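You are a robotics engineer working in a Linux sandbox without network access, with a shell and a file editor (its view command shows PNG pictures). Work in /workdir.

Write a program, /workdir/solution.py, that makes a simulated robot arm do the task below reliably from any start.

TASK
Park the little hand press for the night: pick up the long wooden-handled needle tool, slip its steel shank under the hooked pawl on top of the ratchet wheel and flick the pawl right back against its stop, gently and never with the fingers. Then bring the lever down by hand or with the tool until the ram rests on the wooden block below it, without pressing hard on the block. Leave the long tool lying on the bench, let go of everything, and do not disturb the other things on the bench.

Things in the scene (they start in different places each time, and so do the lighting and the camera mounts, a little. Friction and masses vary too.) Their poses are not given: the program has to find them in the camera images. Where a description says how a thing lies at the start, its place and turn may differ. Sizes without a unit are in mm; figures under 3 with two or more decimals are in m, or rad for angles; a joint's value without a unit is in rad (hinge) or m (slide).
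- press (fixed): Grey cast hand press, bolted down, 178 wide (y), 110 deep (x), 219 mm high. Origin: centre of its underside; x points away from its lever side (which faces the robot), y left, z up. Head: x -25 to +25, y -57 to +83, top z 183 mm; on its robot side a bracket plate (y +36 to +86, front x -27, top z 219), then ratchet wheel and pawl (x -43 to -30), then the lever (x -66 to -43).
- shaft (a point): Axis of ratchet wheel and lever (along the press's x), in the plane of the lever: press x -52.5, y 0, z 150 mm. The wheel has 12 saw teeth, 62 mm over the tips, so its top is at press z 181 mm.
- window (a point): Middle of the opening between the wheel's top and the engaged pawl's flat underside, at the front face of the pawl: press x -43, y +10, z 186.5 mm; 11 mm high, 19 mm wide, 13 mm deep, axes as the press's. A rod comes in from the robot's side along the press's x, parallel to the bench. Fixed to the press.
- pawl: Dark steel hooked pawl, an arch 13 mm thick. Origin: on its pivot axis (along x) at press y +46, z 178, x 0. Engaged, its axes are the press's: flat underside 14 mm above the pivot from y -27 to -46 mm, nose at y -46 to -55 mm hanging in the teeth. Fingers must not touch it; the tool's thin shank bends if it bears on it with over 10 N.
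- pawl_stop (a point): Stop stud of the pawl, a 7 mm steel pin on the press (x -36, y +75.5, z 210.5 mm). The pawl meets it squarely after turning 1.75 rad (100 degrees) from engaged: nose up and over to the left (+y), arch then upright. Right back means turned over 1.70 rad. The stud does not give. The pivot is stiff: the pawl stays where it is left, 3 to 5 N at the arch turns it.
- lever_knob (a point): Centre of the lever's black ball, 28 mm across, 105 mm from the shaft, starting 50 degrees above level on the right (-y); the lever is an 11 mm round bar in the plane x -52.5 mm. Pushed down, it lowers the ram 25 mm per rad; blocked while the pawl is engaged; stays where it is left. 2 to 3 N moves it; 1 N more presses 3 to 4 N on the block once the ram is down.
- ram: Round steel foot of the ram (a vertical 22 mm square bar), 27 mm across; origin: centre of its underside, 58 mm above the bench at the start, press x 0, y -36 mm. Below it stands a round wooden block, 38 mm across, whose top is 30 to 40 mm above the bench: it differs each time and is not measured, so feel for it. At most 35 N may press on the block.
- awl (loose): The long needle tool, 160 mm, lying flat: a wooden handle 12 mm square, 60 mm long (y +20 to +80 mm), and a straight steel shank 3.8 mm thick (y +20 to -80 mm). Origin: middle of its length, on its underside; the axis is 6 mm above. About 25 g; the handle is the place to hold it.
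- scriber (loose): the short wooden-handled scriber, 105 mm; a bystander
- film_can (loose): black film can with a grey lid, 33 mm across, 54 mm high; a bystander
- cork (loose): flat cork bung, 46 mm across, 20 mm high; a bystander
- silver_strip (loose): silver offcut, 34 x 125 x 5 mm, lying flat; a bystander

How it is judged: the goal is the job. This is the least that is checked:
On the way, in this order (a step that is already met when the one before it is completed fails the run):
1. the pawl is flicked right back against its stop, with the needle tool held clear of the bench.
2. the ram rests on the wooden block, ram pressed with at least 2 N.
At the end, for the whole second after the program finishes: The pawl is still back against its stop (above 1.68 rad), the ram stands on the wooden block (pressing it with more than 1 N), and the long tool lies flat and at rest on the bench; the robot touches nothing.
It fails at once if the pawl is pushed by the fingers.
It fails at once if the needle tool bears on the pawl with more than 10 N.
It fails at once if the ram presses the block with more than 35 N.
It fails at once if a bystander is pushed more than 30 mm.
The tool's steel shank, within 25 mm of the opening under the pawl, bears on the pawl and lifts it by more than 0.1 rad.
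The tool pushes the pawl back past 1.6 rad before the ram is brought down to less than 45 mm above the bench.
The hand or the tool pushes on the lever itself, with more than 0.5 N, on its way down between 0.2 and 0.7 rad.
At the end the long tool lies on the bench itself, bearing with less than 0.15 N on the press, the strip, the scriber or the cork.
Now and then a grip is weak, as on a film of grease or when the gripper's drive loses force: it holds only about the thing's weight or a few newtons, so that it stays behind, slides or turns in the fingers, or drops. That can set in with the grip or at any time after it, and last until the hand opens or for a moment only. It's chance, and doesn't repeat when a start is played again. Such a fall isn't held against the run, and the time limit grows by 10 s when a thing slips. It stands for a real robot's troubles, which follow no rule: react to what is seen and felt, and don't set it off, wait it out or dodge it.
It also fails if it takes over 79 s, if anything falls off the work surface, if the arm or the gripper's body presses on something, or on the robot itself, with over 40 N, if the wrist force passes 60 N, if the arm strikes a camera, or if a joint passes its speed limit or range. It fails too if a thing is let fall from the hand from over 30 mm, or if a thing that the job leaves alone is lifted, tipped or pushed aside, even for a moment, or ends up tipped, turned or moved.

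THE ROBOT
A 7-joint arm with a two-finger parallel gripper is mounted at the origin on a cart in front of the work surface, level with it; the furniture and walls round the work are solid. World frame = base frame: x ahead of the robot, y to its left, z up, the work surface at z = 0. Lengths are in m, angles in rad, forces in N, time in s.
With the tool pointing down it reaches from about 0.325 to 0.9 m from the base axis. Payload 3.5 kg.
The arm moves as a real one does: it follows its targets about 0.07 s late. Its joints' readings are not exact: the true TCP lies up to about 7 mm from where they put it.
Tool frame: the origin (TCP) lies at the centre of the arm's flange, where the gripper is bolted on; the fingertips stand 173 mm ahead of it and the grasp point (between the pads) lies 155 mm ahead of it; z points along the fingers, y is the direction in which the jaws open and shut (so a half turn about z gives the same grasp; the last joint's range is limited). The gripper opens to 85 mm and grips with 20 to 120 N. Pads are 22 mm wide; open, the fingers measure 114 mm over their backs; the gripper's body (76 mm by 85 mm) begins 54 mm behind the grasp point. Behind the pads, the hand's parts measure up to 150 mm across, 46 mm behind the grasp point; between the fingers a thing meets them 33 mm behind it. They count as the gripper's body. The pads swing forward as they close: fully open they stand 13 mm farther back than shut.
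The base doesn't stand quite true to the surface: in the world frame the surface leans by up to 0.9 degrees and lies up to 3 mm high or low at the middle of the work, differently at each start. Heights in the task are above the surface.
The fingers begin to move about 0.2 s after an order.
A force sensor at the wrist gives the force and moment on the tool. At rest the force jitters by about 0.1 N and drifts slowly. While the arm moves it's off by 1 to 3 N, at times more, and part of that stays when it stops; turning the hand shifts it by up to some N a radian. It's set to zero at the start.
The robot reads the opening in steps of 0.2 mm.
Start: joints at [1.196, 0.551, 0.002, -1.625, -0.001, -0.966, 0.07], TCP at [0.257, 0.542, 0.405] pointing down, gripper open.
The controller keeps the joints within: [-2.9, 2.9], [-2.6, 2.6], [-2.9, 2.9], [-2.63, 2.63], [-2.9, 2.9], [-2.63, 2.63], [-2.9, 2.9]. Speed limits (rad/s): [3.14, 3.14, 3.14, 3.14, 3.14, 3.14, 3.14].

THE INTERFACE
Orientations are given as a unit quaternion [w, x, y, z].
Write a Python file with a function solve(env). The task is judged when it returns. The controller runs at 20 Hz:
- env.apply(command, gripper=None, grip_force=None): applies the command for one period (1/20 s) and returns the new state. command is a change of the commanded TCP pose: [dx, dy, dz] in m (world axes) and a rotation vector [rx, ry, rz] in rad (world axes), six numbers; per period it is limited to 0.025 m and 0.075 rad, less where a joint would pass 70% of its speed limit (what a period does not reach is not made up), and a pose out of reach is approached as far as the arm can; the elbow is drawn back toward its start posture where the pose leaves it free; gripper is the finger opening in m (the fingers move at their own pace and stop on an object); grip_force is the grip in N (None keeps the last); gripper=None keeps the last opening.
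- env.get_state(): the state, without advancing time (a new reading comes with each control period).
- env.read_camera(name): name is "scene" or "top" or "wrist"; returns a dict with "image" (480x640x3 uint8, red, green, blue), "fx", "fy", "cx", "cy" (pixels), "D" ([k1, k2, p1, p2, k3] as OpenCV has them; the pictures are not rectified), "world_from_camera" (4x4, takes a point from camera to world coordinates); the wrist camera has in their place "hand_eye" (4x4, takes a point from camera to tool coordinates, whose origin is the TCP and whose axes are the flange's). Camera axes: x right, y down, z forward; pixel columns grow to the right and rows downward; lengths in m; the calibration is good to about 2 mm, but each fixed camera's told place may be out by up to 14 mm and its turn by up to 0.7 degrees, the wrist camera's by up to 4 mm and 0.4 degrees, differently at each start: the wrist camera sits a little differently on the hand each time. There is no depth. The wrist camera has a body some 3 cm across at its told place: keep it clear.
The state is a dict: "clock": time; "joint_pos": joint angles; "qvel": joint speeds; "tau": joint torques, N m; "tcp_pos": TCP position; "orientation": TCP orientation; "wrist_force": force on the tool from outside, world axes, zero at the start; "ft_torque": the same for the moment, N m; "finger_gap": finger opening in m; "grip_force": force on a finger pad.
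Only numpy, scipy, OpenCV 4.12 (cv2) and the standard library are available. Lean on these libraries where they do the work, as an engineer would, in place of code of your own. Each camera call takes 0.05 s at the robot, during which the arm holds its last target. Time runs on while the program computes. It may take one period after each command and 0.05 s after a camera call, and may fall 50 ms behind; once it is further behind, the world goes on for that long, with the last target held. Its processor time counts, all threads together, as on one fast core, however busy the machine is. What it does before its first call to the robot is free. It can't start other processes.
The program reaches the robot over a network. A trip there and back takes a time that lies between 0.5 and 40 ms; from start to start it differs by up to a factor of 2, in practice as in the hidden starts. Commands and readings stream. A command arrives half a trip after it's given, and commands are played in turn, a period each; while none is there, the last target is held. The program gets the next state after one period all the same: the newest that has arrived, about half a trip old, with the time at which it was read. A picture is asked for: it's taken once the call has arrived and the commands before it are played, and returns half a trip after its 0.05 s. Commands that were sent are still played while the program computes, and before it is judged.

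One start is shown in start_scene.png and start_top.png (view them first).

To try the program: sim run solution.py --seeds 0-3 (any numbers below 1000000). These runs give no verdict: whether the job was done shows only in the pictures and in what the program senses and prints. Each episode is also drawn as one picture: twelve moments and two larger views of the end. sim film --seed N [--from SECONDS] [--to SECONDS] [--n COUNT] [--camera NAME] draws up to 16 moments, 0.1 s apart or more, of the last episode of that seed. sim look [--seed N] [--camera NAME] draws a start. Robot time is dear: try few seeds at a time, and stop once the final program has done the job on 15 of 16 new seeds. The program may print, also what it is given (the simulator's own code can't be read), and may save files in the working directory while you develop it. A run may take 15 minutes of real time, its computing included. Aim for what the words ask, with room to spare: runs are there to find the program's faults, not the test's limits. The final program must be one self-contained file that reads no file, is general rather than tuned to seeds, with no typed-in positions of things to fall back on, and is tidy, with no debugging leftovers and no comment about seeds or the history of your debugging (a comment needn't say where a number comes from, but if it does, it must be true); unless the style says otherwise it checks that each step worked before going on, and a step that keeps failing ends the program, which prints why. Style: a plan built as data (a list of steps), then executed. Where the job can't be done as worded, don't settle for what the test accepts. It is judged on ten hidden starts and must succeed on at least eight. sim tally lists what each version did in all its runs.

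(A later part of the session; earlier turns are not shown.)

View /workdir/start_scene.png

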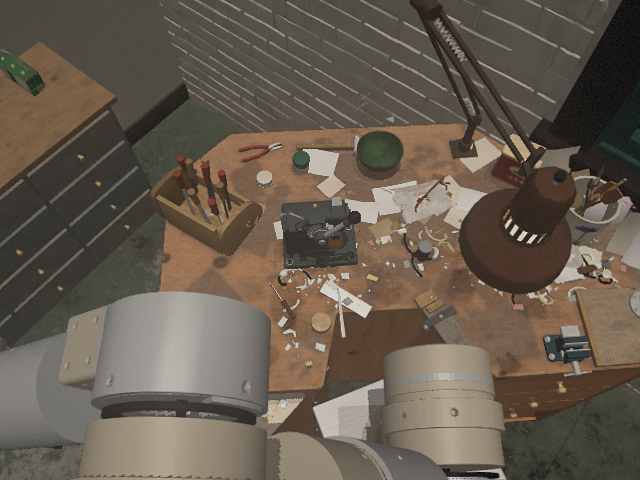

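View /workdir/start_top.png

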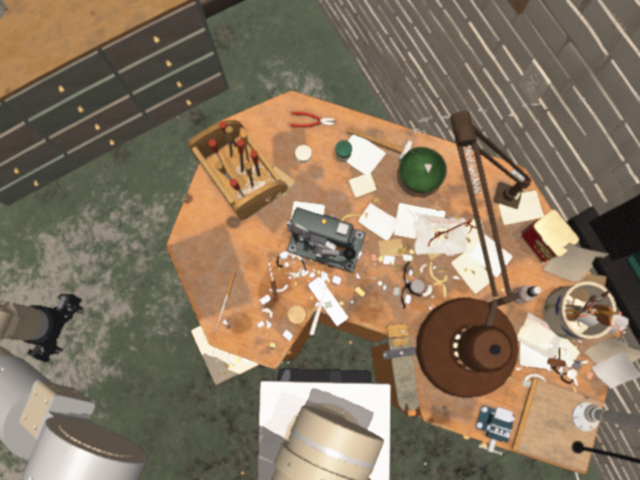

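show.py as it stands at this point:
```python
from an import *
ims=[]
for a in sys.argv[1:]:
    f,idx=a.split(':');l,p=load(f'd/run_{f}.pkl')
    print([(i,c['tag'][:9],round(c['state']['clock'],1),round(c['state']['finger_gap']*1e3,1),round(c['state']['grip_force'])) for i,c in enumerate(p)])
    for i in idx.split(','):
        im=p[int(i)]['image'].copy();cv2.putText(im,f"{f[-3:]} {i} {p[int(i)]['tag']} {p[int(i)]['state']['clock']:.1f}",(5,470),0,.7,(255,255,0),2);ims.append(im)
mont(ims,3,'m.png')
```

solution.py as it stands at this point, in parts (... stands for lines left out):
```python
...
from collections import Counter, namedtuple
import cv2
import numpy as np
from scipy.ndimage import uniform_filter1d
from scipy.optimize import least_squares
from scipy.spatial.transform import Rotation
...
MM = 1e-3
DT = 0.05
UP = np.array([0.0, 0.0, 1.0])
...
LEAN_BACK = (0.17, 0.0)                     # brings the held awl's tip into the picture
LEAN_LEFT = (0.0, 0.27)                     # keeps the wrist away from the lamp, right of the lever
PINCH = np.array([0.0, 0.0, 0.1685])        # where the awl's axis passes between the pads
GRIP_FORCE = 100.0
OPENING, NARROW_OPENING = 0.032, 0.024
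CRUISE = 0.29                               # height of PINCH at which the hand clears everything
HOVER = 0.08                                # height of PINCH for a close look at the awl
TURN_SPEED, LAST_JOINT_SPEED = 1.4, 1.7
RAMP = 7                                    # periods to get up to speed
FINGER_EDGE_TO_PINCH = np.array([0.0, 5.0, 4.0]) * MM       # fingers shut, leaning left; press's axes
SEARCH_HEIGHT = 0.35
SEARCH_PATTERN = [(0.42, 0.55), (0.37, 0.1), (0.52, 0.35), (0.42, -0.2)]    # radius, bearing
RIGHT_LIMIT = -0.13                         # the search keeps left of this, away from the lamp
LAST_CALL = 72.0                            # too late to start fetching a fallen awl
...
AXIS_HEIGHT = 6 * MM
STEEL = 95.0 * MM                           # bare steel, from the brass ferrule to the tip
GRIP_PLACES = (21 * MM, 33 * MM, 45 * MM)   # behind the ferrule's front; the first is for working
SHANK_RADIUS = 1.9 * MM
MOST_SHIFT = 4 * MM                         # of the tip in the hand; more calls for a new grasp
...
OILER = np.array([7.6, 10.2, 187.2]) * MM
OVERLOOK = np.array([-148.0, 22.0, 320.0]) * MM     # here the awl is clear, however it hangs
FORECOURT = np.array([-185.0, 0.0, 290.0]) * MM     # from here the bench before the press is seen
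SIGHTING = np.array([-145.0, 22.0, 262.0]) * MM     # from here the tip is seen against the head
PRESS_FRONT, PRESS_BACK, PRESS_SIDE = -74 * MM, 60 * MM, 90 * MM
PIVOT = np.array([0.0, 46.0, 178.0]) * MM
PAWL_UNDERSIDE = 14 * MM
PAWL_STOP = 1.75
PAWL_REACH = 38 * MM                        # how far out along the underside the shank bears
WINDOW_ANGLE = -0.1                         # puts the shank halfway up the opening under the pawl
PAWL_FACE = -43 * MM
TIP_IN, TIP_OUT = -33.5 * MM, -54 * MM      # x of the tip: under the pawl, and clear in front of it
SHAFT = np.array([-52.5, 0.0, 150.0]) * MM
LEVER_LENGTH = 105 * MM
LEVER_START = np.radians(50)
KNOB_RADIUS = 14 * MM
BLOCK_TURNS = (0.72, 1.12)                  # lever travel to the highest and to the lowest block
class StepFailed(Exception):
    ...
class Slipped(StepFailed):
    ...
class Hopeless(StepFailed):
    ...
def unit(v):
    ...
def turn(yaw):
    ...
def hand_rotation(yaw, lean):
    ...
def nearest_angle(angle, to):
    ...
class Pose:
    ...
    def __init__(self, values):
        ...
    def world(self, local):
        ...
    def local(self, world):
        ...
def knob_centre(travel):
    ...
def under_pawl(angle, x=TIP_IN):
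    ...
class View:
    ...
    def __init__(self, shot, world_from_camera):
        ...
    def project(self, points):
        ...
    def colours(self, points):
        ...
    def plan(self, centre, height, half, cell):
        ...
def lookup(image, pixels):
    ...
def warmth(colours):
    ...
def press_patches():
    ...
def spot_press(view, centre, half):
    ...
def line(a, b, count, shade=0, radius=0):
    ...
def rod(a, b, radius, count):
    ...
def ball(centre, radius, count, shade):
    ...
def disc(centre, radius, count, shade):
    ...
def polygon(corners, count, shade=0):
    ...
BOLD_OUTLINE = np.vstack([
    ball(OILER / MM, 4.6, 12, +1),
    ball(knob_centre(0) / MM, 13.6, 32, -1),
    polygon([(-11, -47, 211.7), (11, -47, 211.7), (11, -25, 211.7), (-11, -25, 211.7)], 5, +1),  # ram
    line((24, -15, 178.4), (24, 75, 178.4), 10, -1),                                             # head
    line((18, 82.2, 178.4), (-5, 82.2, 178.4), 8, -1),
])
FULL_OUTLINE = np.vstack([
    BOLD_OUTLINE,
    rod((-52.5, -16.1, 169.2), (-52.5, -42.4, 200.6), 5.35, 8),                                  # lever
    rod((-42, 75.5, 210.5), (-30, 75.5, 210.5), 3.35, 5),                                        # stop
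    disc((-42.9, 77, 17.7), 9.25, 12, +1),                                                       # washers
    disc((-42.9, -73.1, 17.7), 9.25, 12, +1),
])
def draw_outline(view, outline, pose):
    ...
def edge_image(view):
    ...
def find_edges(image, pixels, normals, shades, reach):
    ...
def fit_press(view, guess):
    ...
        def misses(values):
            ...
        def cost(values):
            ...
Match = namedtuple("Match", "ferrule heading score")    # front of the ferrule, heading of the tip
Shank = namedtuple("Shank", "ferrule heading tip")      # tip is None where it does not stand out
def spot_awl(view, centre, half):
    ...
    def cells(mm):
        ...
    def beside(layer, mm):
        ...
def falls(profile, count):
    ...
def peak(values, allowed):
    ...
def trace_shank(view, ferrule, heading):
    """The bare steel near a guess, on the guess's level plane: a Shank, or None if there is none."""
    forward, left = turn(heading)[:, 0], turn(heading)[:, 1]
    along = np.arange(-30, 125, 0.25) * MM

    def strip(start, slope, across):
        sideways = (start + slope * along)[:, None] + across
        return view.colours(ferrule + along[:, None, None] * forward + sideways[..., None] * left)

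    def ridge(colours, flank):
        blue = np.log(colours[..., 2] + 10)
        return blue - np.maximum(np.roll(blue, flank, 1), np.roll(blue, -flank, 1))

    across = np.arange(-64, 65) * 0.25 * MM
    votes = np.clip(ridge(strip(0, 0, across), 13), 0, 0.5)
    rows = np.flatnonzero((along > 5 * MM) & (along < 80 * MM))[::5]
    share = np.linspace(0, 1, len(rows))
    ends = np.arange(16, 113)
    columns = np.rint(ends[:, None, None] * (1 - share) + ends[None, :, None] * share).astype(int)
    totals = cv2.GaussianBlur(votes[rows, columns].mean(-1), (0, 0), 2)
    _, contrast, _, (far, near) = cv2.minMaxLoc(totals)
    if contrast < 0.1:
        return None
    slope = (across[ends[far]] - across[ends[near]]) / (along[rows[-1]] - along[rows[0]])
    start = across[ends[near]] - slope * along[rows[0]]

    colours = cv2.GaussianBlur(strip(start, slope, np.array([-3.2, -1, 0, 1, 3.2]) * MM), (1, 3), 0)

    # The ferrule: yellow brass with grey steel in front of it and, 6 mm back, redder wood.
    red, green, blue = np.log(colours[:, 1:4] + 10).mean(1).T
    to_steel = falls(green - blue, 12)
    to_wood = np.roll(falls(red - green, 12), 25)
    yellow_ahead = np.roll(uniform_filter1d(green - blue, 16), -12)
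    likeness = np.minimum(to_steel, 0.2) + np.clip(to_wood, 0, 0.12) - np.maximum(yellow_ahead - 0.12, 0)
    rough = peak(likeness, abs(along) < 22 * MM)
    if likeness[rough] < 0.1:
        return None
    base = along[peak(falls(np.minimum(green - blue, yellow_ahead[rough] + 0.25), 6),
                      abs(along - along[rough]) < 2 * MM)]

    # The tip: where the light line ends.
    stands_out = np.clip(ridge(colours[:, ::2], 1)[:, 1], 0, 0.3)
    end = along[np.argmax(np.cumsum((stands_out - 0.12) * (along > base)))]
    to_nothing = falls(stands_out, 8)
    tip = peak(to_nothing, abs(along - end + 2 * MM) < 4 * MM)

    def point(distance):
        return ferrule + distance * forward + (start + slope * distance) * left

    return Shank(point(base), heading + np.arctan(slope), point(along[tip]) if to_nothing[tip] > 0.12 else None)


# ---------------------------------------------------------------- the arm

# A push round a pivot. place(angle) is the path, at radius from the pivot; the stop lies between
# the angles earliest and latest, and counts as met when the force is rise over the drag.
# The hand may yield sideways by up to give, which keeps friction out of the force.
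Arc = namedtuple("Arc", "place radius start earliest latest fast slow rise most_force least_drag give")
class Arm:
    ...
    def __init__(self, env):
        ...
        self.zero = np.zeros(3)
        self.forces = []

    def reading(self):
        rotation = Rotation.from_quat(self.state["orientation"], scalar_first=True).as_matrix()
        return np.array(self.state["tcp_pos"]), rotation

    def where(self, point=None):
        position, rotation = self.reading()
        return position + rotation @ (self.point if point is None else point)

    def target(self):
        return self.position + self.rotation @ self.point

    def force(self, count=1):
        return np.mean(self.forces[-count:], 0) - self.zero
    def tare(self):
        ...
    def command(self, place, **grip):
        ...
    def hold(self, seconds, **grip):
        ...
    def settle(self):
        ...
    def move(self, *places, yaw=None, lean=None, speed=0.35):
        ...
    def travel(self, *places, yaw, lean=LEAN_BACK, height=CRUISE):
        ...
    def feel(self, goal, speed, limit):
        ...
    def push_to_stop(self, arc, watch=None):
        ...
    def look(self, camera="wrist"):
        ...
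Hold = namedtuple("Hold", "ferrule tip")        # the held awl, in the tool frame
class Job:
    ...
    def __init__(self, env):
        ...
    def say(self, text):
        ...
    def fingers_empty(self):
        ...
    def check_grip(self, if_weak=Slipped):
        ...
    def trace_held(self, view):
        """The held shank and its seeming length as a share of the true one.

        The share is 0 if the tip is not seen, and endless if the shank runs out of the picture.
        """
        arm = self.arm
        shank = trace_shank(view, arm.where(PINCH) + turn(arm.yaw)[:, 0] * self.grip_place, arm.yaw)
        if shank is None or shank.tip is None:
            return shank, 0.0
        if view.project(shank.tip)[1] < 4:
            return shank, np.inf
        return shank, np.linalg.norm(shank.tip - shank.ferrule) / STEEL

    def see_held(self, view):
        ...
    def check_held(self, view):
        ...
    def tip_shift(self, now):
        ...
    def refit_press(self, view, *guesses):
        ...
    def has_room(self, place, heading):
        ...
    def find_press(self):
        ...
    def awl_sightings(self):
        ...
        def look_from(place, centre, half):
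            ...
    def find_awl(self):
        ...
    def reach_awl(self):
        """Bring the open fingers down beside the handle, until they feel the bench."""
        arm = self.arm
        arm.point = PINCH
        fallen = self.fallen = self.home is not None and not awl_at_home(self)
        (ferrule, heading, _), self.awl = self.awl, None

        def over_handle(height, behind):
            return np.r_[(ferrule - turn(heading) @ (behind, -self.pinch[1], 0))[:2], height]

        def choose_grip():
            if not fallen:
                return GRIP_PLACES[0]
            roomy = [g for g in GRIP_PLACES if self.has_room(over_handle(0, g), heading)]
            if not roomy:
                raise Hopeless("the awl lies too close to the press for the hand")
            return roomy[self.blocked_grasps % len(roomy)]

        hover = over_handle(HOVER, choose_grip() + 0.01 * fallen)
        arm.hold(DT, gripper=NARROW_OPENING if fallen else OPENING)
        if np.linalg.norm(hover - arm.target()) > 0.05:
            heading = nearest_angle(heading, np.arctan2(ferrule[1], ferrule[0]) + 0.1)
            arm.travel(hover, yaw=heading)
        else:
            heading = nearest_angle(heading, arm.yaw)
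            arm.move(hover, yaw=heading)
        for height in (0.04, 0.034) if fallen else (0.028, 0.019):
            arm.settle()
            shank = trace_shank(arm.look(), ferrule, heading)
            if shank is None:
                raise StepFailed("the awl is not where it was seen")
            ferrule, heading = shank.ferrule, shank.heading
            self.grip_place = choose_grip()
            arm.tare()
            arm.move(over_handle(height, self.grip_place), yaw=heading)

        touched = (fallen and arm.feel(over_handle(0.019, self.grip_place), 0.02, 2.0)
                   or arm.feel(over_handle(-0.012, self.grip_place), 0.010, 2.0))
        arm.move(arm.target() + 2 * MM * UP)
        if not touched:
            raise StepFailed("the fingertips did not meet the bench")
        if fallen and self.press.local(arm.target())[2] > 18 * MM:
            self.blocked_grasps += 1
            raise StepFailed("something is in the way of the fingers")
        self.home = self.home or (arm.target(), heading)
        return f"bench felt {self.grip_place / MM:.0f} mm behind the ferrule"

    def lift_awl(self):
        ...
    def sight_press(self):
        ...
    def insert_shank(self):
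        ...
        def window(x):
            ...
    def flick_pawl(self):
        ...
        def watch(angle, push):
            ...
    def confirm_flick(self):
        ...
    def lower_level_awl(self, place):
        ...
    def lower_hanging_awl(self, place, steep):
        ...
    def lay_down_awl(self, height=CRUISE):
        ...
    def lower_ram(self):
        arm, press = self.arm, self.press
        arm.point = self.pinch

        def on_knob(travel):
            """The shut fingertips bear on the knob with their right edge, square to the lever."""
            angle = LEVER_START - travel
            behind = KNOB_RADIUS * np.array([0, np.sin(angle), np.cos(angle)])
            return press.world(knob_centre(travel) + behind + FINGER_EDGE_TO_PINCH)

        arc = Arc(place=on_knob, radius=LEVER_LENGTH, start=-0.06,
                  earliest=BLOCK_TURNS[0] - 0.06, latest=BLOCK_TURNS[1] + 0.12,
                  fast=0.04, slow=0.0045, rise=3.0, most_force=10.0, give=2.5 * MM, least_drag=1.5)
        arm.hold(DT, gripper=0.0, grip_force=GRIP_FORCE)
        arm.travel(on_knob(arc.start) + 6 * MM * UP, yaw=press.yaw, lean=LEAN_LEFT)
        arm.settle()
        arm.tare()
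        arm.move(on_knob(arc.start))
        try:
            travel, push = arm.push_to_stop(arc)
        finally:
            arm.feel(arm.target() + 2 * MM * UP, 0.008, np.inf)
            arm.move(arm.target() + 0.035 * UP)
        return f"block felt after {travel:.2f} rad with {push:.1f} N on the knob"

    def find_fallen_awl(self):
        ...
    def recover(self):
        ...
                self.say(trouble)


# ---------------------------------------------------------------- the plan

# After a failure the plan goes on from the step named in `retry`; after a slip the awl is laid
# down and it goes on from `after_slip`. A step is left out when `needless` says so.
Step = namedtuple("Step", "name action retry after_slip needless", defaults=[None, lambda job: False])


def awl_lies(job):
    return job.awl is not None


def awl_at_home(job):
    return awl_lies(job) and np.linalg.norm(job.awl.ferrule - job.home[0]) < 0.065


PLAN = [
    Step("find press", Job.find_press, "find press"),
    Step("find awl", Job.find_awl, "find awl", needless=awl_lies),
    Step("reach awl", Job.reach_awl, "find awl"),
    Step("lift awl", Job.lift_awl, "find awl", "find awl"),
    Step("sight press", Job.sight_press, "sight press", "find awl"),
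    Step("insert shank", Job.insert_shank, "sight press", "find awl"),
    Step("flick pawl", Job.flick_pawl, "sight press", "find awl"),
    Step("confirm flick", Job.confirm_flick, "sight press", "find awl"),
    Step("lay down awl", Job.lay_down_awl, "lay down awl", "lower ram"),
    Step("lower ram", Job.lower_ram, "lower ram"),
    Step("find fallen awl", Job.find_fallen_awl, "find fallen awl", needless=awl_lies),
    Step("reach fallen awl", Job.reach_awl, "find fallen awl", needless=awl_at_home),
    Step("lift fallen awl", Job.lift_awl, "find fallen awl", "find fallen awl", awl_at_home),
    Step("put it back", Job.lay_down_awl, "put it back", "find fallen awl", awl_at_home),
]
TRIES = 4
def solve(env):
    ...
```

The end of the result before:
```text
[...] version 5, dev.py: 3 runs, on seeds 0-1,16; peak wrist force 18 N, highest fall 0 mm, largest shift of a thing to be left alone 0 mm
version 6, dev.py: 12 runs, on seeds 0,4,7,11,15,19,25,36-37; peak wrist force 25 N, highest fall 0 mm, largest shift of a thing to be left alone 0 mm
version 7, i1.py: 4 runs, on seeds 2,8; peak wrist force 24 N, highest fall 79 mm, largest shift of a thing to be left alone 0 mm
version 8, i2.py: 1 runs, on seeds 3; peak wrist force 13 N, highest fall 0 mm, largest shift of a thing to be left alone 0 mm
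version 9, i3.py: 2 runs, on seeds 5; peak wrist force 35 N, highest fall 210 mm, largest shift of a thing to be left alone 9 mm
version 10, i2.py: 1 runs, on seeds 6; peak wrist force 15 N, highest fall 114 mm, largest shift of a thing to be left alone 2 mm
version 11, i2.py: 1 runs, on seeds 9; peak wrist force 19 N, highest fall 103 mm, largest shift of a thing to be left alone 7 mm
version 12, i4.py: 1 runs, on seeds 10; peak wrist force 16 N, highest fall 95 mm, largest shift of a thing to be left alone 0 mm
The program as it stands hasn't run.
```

```bash
cd /workdir && cat i2.py inject.py; python3 show.py 226395122:0; ls -t | head -20
```

```text
import sys; sys.path.insert(0,'/workdir')
from inject import make
solve=make('sight_press',40,0.01194,900)
import sys; sys.path.insert(0,'/workdir')
import dev, solution
def make(step,after,gap,n):
    class T(dev.Tap):
        c=0
        def apply(s,c,**k):
            if s.ctx()[0]==step or s.c>after:
                s.c+=1
                if s.c==after+1: k['gripper']=gap;print('INJECT',s.e.get_state()['clock'])
                if s.c==after+1+n and s.ctx()[1].shut: k['gripper']=0.
            return super().apply(c,**k)
    def solve(env):
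        solution.solve(T(env))
    return solve
[(0, 'find_pres', 0.1, 85.4, 0), (1, 'find_awl', 1.9, 85.0, 0), (2, 'reach_awl', 4.0, 32.1, 0), (3, 'reach_awl', 4.8, 32.1, 0), (4, 'lift_awl', 7.5, 8.6, 100), (5, 'lift_awl', 8.1, 8.6, 98), (6, 'sight_pre', 10.0, 8.6, 98), (7, 'sight_pre', 10.9, 12.0, 0), (8, 'recover', 13.1, 12.0, 0), (9, 'recover', 18.9, 32.1, 0), (10, 'find_awl', 19.7, 32.1, 0), (11, 'reach_awl', 22.1, 24.0, 0), (12, 'find_awl', 22.9, 32.1, 0), (13, 'reach_awl', 25.7, 24.0, 0), (14, 'reach_awl', 26.5, 24.0, 0), (15, 'lift_awl', 29.4, 7.9, 98), (16, 'lift_awl', 29.9, 7.9, 98), (17, 'lift_awl', 30.5, 7.9, 98), (18, 'recover', 34.8, 7.9, 98), (19, 'recover', 38.7, 32.1, 0), (20, 'reach_awl', 39.5, 32.1, 0), (21, 'reach_awl', 40.3, 32.1, 0), (22, 'lift_awl', 43.0, 8.6, 100), (23, 'lift_awl', 43.6, 8.6, 98), (24, 'sight_pre', 45.7, 8.6, 98), (25, 'confirm_f', 56.6, 8.6, 98), (26, 'lay_down_', 58.4, 8.6, 98), (27, 'lay_down_', 61.7, 32.1, 0)]
m.png
pics
d
i4.py
i2.py
solution.py
t11.py
t10.py
strips.py
coll.py
i3.py
t9.py
i1.py
inject.py
audit.py
v1.py
t8.py
show.py
an.py
dev.py
```

```bash
cd /workdir && python3 show.py 226395122:1,7,8,9,10,11,12,13,27 >/dev/null
```

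View /workdir/m.png

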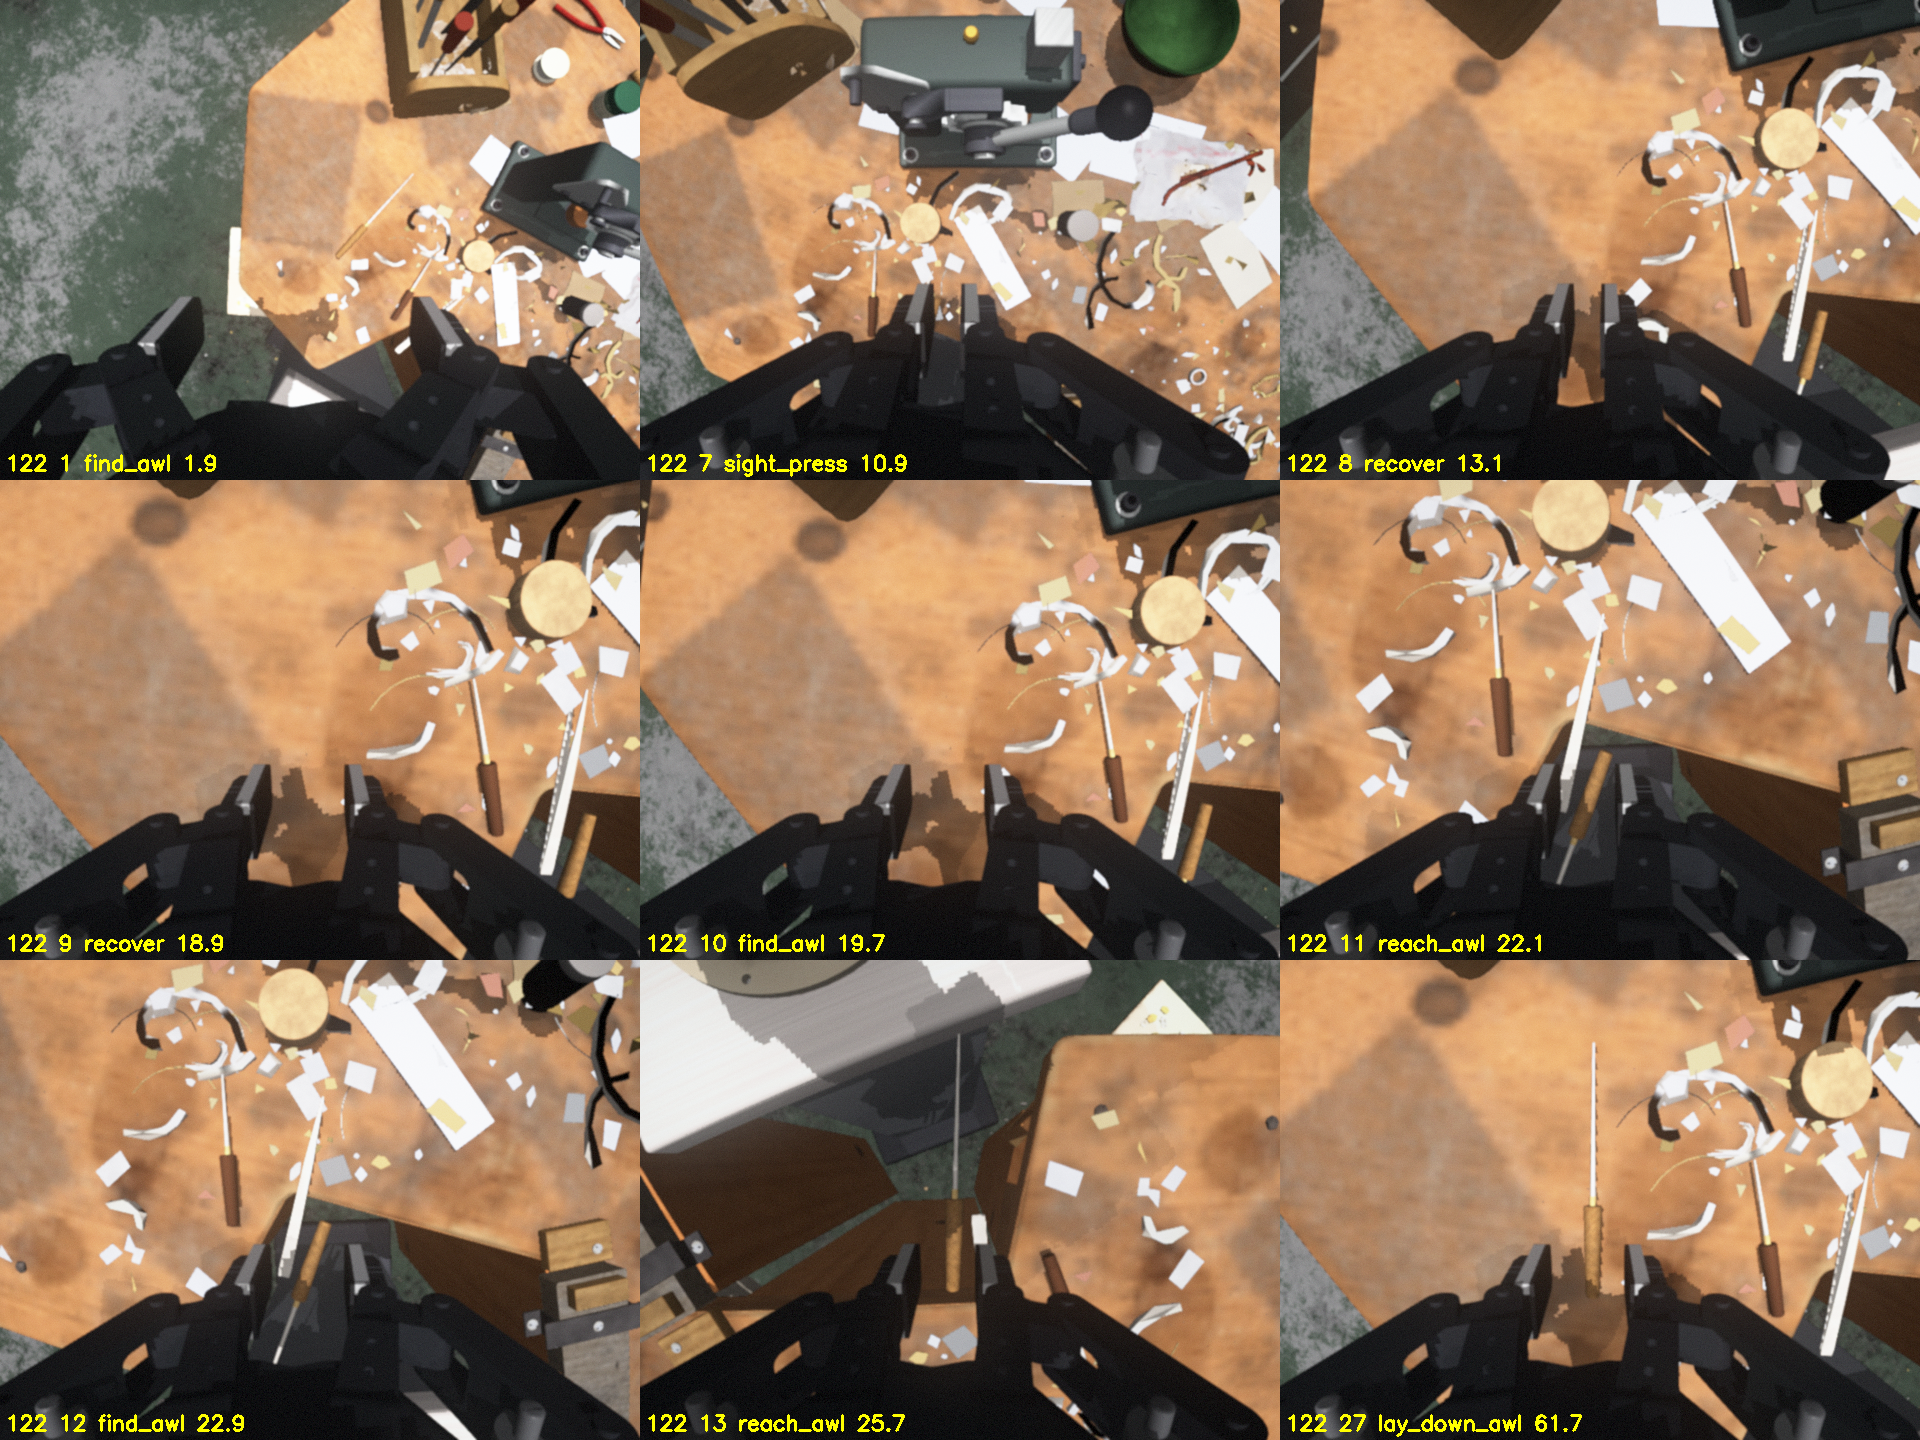

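```bash
cd /workdir && cp solution.py v2.py && python3 - <<'E'
s=open('solution.py').read()
def r(a,b):
    global s
    assert s.count(a)==1,a
    s=s.replace(a,b)
r('''    def where(self, point=None):
        position, rotation = self.reading()
        return position + rotation @ (self.point if point is None else point)
''','''    def where(self, point):
        position, rotation = self.reading()
        return position + rotation @ point
''')
r('''            arm.feel(arm.target() + 2 * MM * UP, 0.008, np.inf)
''','''            arm.move(arm.target() + 2 * MM * UP, speed=0.01)
''')
r('''    return Shank(point(base), heading + np.arctan(slope), point(along[tip]) if to_nothing[tip] > 0.12 else None)
''','''    return Shank(point(base), heading + np.arctan(slope),
                 point(along[tip]) if to_nothing[tip] > 0.12 else None)
''')
r('''        fallen = self.fallen = self.home is not None and not awl_at_home(self)
''','''        fallen = self.fallen = self.home is not None and not self.awl_at_home()
''')
r('''def awl_lies(job):
    return job.awl is not None


def awl_at_home(job):
    return awl_lies(job) and np.linalg.norm(job.awl.ferrule - job.home[0]) < 0.065


''','')
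r('''    # Checks

''','''    # Checks

    def awl_lies(self):
        return self.awl is not None

    def awl_at_home(self):
        return self.awl_lies() and np.linalg.norm(self.awl.ferrule - self.home[0]) < 0.065

''')
s=s.replace('needless=awl_','needless=Job.awl_').replace('awl", awl_at_home','awl", Job.awl_at_home')
r('''defaults=[None, lambda job: False])


PLAN''','''defaults=[None, lambda job: False])

PLAN''')
r('''"""The held shank and its seeming length as a share of the true one.

        The share is 0 if the tip is not seen, and endless if the shank runs out of the picture.''','''"""The held shank and its seeming length as a share of the true one.

        The share is 0 if the tip is not seen, and infinite if the shank runs out of the picture.''')
open('solution.py','w').write(s)
E
awk 'length>110{print FILENAME": "FNR": "length}' solution.py; python3 -m pyflakes solution.py 2>&1 | head; python3 - <<'E'
import re
s=open('/workdir/solution.py').read()
from collections import Counter
c=Counter(re.findall(r'[A-Za-z_]\w+',s))
for m in set(re.findall(r'^(?:\s*def |class )(\w+)',s,re.M))|set(re.findall(r'\b[A-Z_]{3,}\b',s)):
    if c[m]<2: print('unused',m)
E
sim run solution.py --seeds 100-103
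```

```text
unused INTER_LINEAR
unused solve
seed 100: ran (46.48 s, 0.36 s of it while the program computed)
  peaks (forces smoothed over 0.04 s; joint_speed as a share of its limit): {'wrist_N': 13.21, 'joint_speed': 0.58}
  printed:
      0.0 s  find press: match 0.93
      1.9 s  find awl: match 1.50
      8.0 s  reach awl: bench felt 21 mm behind the ferrule
      9.1 s  lift awl: grip 98 N
     13.8 s  sight press: the tip has moved 0.5 mm in the hand, 83% of the outline fits
     17.3 s  insert shank: nothing touched
     23.7 s  flick pawl: stop felt at 1.85 rad with 5.0 N
     24.6 s  confirm flick: the tip has moved 0.4 mm in the hand
     33.0 s  lay down awl: 2 mm from where it lay, match 1.50
     45.2 s  lower ram: block felt after 0.83 rad with 6.8 N on the knob
     45.2 s  the press is parked
seed 101: ran (38.75 s, 0.33 s of it while the program computed)
  peaks (forces smoothed over 0.04 s; joint_speed as a share of its limit): {'wrist_N': 12.78, 'joint_speed': 0.54}
  printed:
      0.0 s  find press: match 0.91
      1.9 s  find awl: match 1.50
      7.5 s  reach awl: bench felt 21 mm behind the ferrule
      8.6 s  lift awl: grip 98 N
     11.8 s  sight press: the tip has moved 0.4 mm in the hand, 80% of the outline fits
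     15.2 s  insert shank: nothing touched
     21.7 s  flick pawl: stop felt at 1.84 rad with 4.8 N
     22.7 s  confirm flick: the tip has moved 0.7 mm in the hand
     28.0 s  lay down awl: 1 mm from where it lay, match 1.50
     37.4 s  lower ram: block felt after 0.76 rad with 6.8 N on the knob
     37.4 s  the press is parked
seed 102: ran (39.87 s, 0.45 s of it while the program computed)
  peaks (forces smoothed over 0.04 s; joint_speed as a share of its limit): {'wrist_N': 12.21, 'joint_speed': 0.61}
  printed:
      0.0 s  find press: match 0.94
      1.9 s  find awl: match 0.95
      7.9 s  reach awl: bench felt 21 mm behind the ferrule
      9.0 s  lift awl: grip 98 N
     12.1 s  sight press: the tip has moved 0.0 mm in the hand, 92% of the outline fits
     15.6 s  insert shank: nothing touched
     22.0 s  flick pawl: stop felt at 1.84 rad with 4.9 N
     23.0 s  confirm flick: the tip has moved 0.5 mm in the hand
     28.4 s  lay down awl: 6 mm from where it lay, match 0.99
     38.6 s  lower ram: block felt after 0.80 rad with 6.9 N on the knob
     38.6 s  the press is parked
seed 103: ran (45.89 s, 0.37 s of it while the program computed)
  peaks (forces smoothed over 0.04 s; joint_speed as a share of its limit): {'wrist_N': 9.37, 'joint_speed': 0.6}
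  printed:
      0.0 s  find press: match 0.93
      1.9 s  find awl: match 1.50
      7.5 s  reach awl: bench felt 21 mm behind the ferrule
      8.7 s  lift awl: grip 98 N
     12.4 s  sight press: the tip has moved 0.4 mm in the hand, 80% of the outline fits
     15.8 s  insert shank: nothing touched
     22.1 s  flick pawl: stop felt at 1.83 rad with 4.8 N
     23.1 s  confirm flick: the tip has moved 0.7 mm in the hand
     29.1 s  lay down awl: 1 mm from where it lay, match 1.50
     44.6 s  lower ram: block felt after 1.01 rad with 6.6 N on the knob
     44.6 s  the press is parked
seed 100 drawn, picture: /workdir/pics/film_34_100.png
seed 101 drawn, picture: /workdir/pics/film_34_101.png
seed 102 drawn, picture: /workdir/pics/film_34_102.png
seed 103 drawn, picture: /workdir/pics/film_34_103.png
4 run
```

View /workdir/pics/film_34_100.png

View /workdir/pics/film_34_102.png

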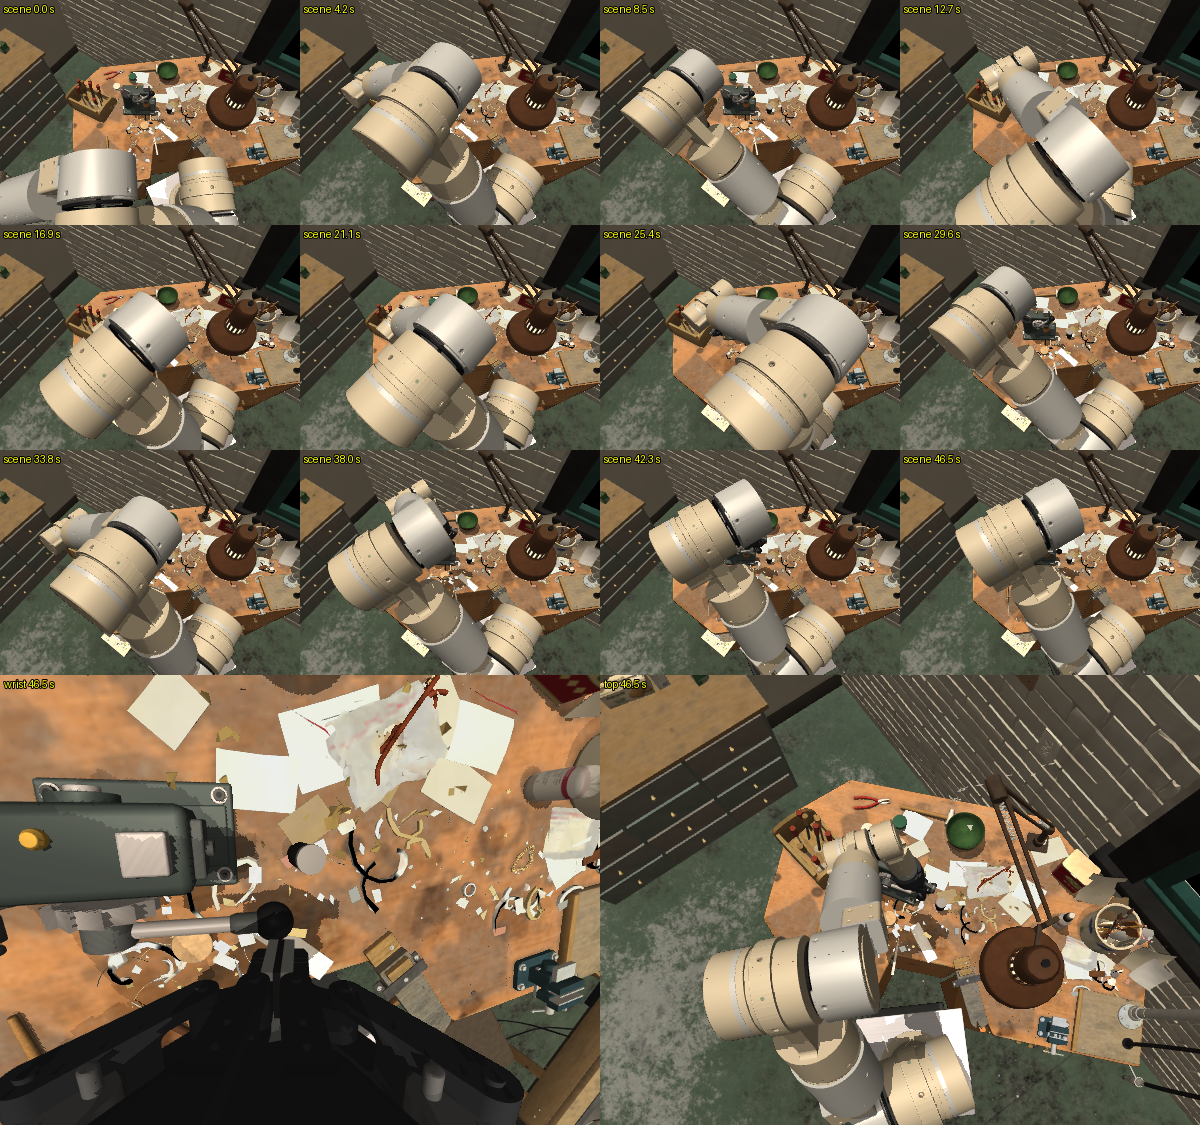

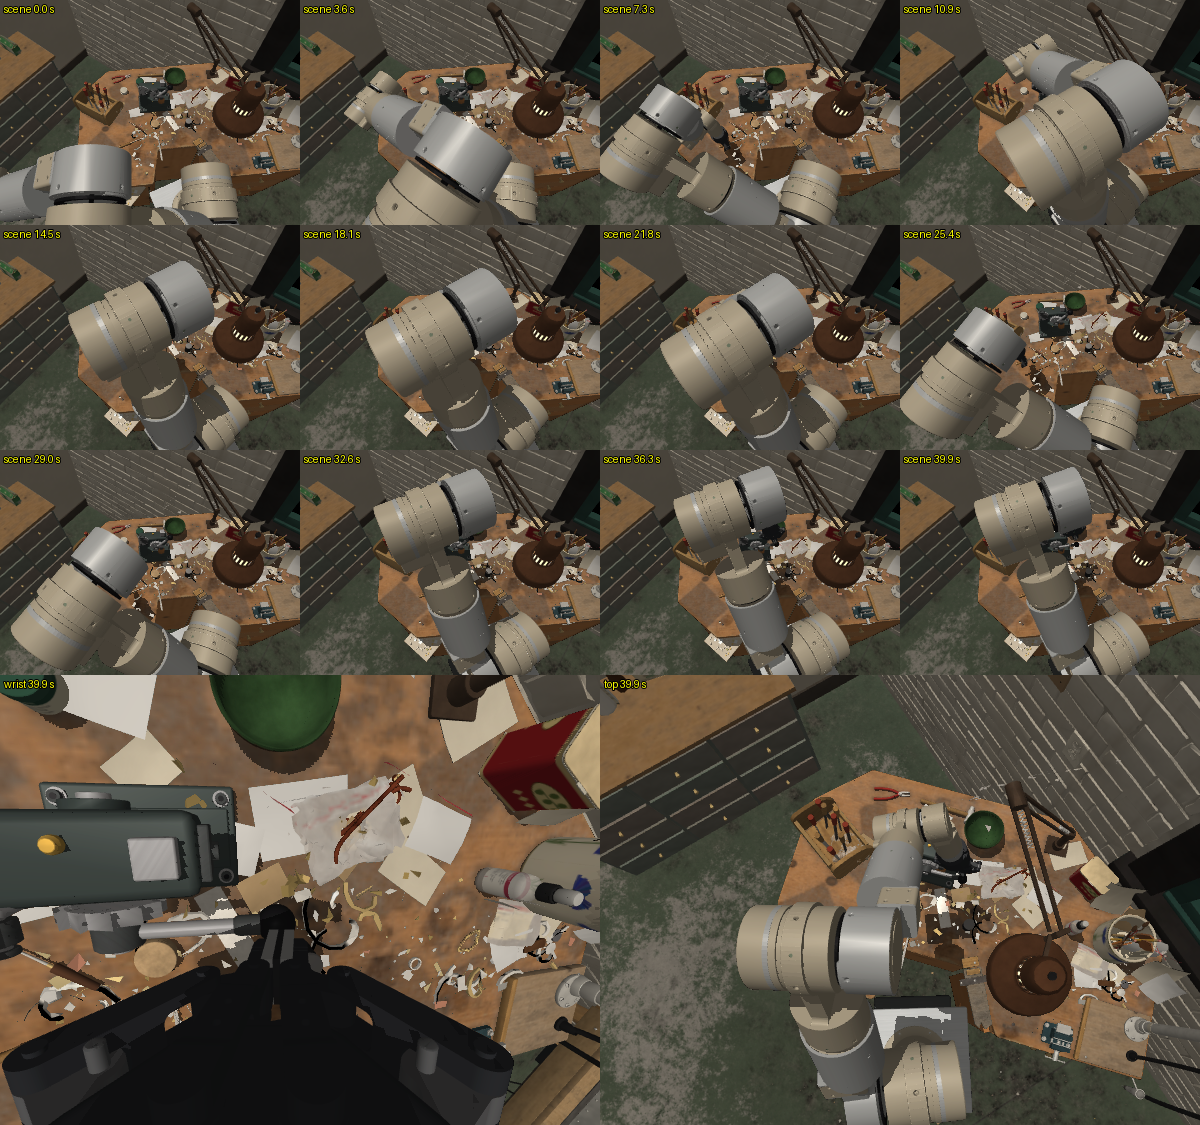

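```bash
cd /workdir && sim run solution.py --seeds 104-107; sim film --seed 100 --from 23 --to 25 --n 4 --camera wrist
```

```text
seed 104: ran (40.93 s, 0.38 s of it while the program computed)
  peaks (forces smoothed over 0.04 s; joint_speed as a share of its limit): {'wrist_N': 9.99, 'joint_speed': 0.69}
  printed:
      0.0 s  find press: match 0.93
      1.9 s  find awl: match 1.50
      7.3 s  reach awl: bench felt 21 mm behind the ferrule
      8.5 s  lift awl: grip 98 N
     11.8 s  sight press: the tip has moved 0.3 mm in the hand, 89% of the outline fits
     15.3 s  insert shank: nothing touched
     21.6 s  flick pawl: stop felt at 1.83 rad with 4.9 N
     22.5 s  confirm flick: the tip has moved 0.3 mm in the hand
     28.1 s  lay down awl: 2 mm from where it lay, match 1.50
     39.6 s  lower ram: block felt after 0.85 rad with 7.0 N on the knob
     39.6 s  the press is parked
seed 105: ran (37.23 s, 0.5 s of it while the program computed)
  peaks (forces smoothed over 0.04 s; joint_speed as a share of its limit): {'wrist_N': 12.76, 'joint_speed': 0.68}
  printed:
      0.0 s  find press: match 0.92
      1.9 s  find awl: match 1.44
      6.5 s  reach awl: bench felt 21 mm behind the ferrule
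      7.6 s  lift awl: grip 98 N
     10.6 s  sight press: the tip has moved 0.3 mm in the hand, 86% of the outline fits
     14.1 s  insert shank: nothing touched
     20.6 s  flick pawl: stop felt at 1.85 rad with 5.1 N
     21.6 s  confirm flick: the tip has moved 0.3 mm in the hand
     26.7 s  lay down awl: 2 mm from where it lay, match 1.41
     35.9 s  lower ram: block felt after 0.77 rad with 7.0 N on the knob
     35.9 s  the press is parked
seed 106: ran (42.26 s, 0.45 s of it while the program computed)
  peaks (forces smoothed over 0.04 s; joint_speed as a share of its limit): {'wrist_N': 15.57, 'joint_speed': 0.52}
  printed:
      0.0 s  find press: match 0.88
      1.9 s  find awl: match 1.47
      6.6 s  reach awl: bench felt 21 mm behind the ferrule
      7.7 s  lift awl: grip 98 N
     10.8 s  sight press: the tip has moved 1.0 mm in the hand, 89% of the outline fits
     14.3 s  insert shank: nothing touched
     20.5 s  flick pawl: stop felt at 1.82 rad with 4.9 N
     21.5 s  confirm flick: the tip has moved 0.2 mm in the hand
     26.8 s  lay down awl: 1 mm from where it lay, match 1.48
     41.0 s  lower ram: block felt after 0.97 rad with 7.1 N on the knob
     41.0 s  the press is parked
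seed 107: ran (49.37 s, 0.43 s of it while the program computed)
  peaks (forces smoothed over 0.04 s; joint_speed as a share of its limit): {'wrist_N': 12.77, 'joint_speed': 0.56}
  printed:
      0.0 s  find press: match 0.94
      1.9 s  find awl: match 1.50
      8.3 s  reach awl: bench felt 21 mm behind the ferrule
      9.4 s  lift awl: grip 98 N
     14.1 s  sight press: the tip has moved 0.9 mm in the hand, 90% of the outline fits
     17.6 s  insert shank: nothing touched
     23.9 s  flick pawl: stop felt at 1.84 rad with 4.9 N
     24.8 s  confirm flick: the tip has moved 0.3 mm in the hand
     33.2 s  lay down awl: 1 mm from where it lay, match 1.49
     48.1 s  lower ram: block felt after 0.94 rad with 7.0 N on the knob
     48.1 s  the press is parked
seed 104 drawn, picture: /workdir/pics/film_38_104.png
seed 105 drawn, picture: /workdir/pics/film_38_105.png
seed 106 drawn, picture: /workdir/pics/film_38_106.png
seed 107 drawn, picture: /workdir/pics/film_38_107.png
4 run
picture: /workdir/pics/part_2_100.png
```

View /workdir/pics/part_2_100.png

```bash
cd /workdir && sim run solution.py --seeds 108-111
```

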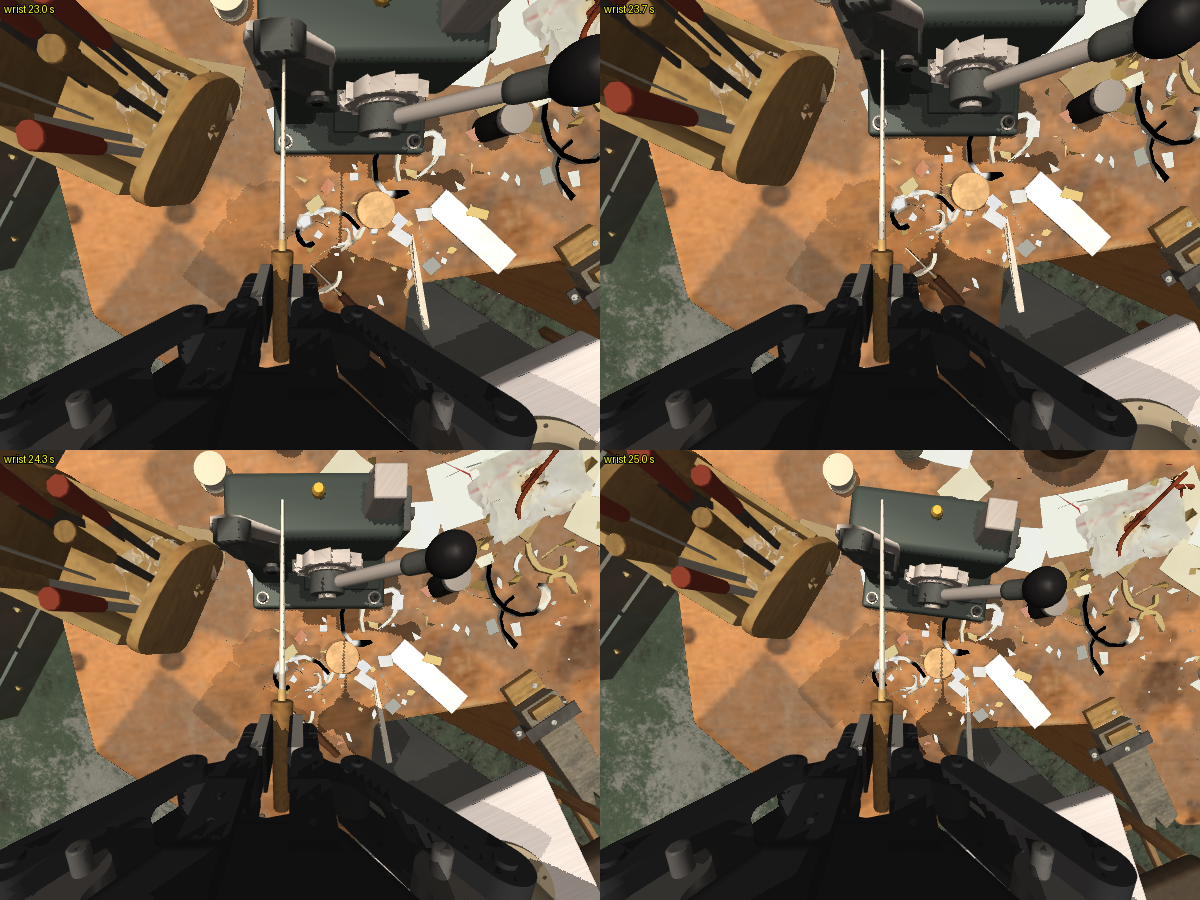

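```text
seed 108: ran (48.88 s, 0.48 s of it while the program computed)
  peaks (forces smoothed over 0.04 s; joint_speed as a share of its limit): {'wrist_N': 12.71, 'joint_speed': 0.62}
  printed:
      0.0 s  find press: match 0.94
      1.9 s  find awl: match 1.44
      7.7 s  reach awl: bench felt 21 mm behind the ferrule
      8.6 s  lift awl failed: the fingers are empty
      8.6 s  the awl has left the fingers
      9.5 s  find awl: match 1.41
     12.9 s  reach awl: bench felt 21 mm behind the ferrule
     14.0 s  lift awl: grip 98 N
     17.4 s  sight press: the tip has moved 0.7 mm in the hand, 90% of the outline fits
     20.8 s  insert shank: nothing touched
     27.1 s  flick pawl: stop felt at 1.84 rad with 4.9 N
     28.1 s  confirm flick: the tip has moved 0.7 mm in the hand
     33.6 s  lay down awl: 1 mm from where it lay, match 1.44
     47.6 s  lower ram: block felt after 0.95 rad with 6.7 N on the knob
     47.6 s  the press is parked
seed 109: ran (43.02 s, 0.39 s of it while the program computed)
  peaks (forces smoothed over 0.04 s; joint_speed as a share of its limit): {'wrist_N': 14.48, 'joint_speed': 0.44}
  printed:
      0.0 s  find press: match 0.91
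      1.9 s  find awl: match 1.50
      6.8 s  reach awl: bench felt 21 mm behind the ferrule
      7.9 s  lift awl: grip 98 N
     10.6 s  sight press: the tip has moved 0.3 mm in the hand, 83% of the outline fits
     14.1 s  insert shank: nothing touched
     20.5 s  flick pawl: stop felt at 1.85 rad with 5.0 N
     21.5 s  confirm flick: the tip has moved 0.7 mm in the hand
     26.4 s  lay down awl: 6 mm from where it lay, match 1.50
     41.7 s  lower ram: block felt after 1.04 rad with 7.2 N on the knob
     41.7 s  the press is parked
seed 110: ran (44.95 s, 0.41 s of it while the program computed)
  peaks (forces smoothed over 0.04 s; joint_speed as a share of its limit): {'wrist_N': 10.3, 'joint_speed': 0.63}
  printed:
      0.0 s  find press: match 0.98
      1.9 s  find awl: match 1.50
      7.0 s  reach awl: bench felt 21 mm behind the ferrule
      8.2 s  lift awl: grip 98 N
     11.0 s  sight press: the tip has moved 0.2 mm in the hand, 88% of the outline fits
     14.5 s  insert shank: nothing touched
     20.9 s  flick pawl: stop felt at 1.84 rad with 5.0 N
     21.9 s  confirm flick: the tip has moved 0.2 mm in the hand
     27.1 s  lay down awl: 1 mm from where it lay, match 1.50
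     43.6 s  lower ram: block felt after 1.08 rad with 6.2 N on the knob
     43.6 s  the press is parked
seed 111: ran (41.23 s, 0.46 s of it while the program computed)
  peaks (forces smoothed over 0.04 s; joint_speed as a share of its limit): {'wrist_N': 8.85, 'joint_speed': 0.7}
  printed:
      0.0 s  find press: match 0.93
      1.9 s  find awl: match 1.21
      7.1 s  reach awl: bench felt 21 mm behind the ferrule
      8.2 s  lift awl: grip 98 N
     12.0 s  sight press: the tip has moved 0.5 mm in the hand, 89% of the outline fits
     15.5 s  insert shank: nothing touched
     21.9 s  flick pawl: stop felt at 1.84 rad with 5.0 N
     22.9 s  confirm flick: the tip has moved 0.2 mm in the hand
     28.8 s  lay down awl: 4 mm from where it lay, match 1.32
     39.9 s  lower ram: block felt after 0.82 rad with 6.5 N on the knob
     39.9 s  the press is parked
seed 108 drawn, picture: /workdir/pics/film_42_108.png
seed 109 drawn, picture: /workdir/pics/film_42_109.png
seed 110 drawn, picture: /workdir/pics/film_42_110.png
seed 111 drawn, picture: /workdir/pics/film_42_111.png
4 run
```

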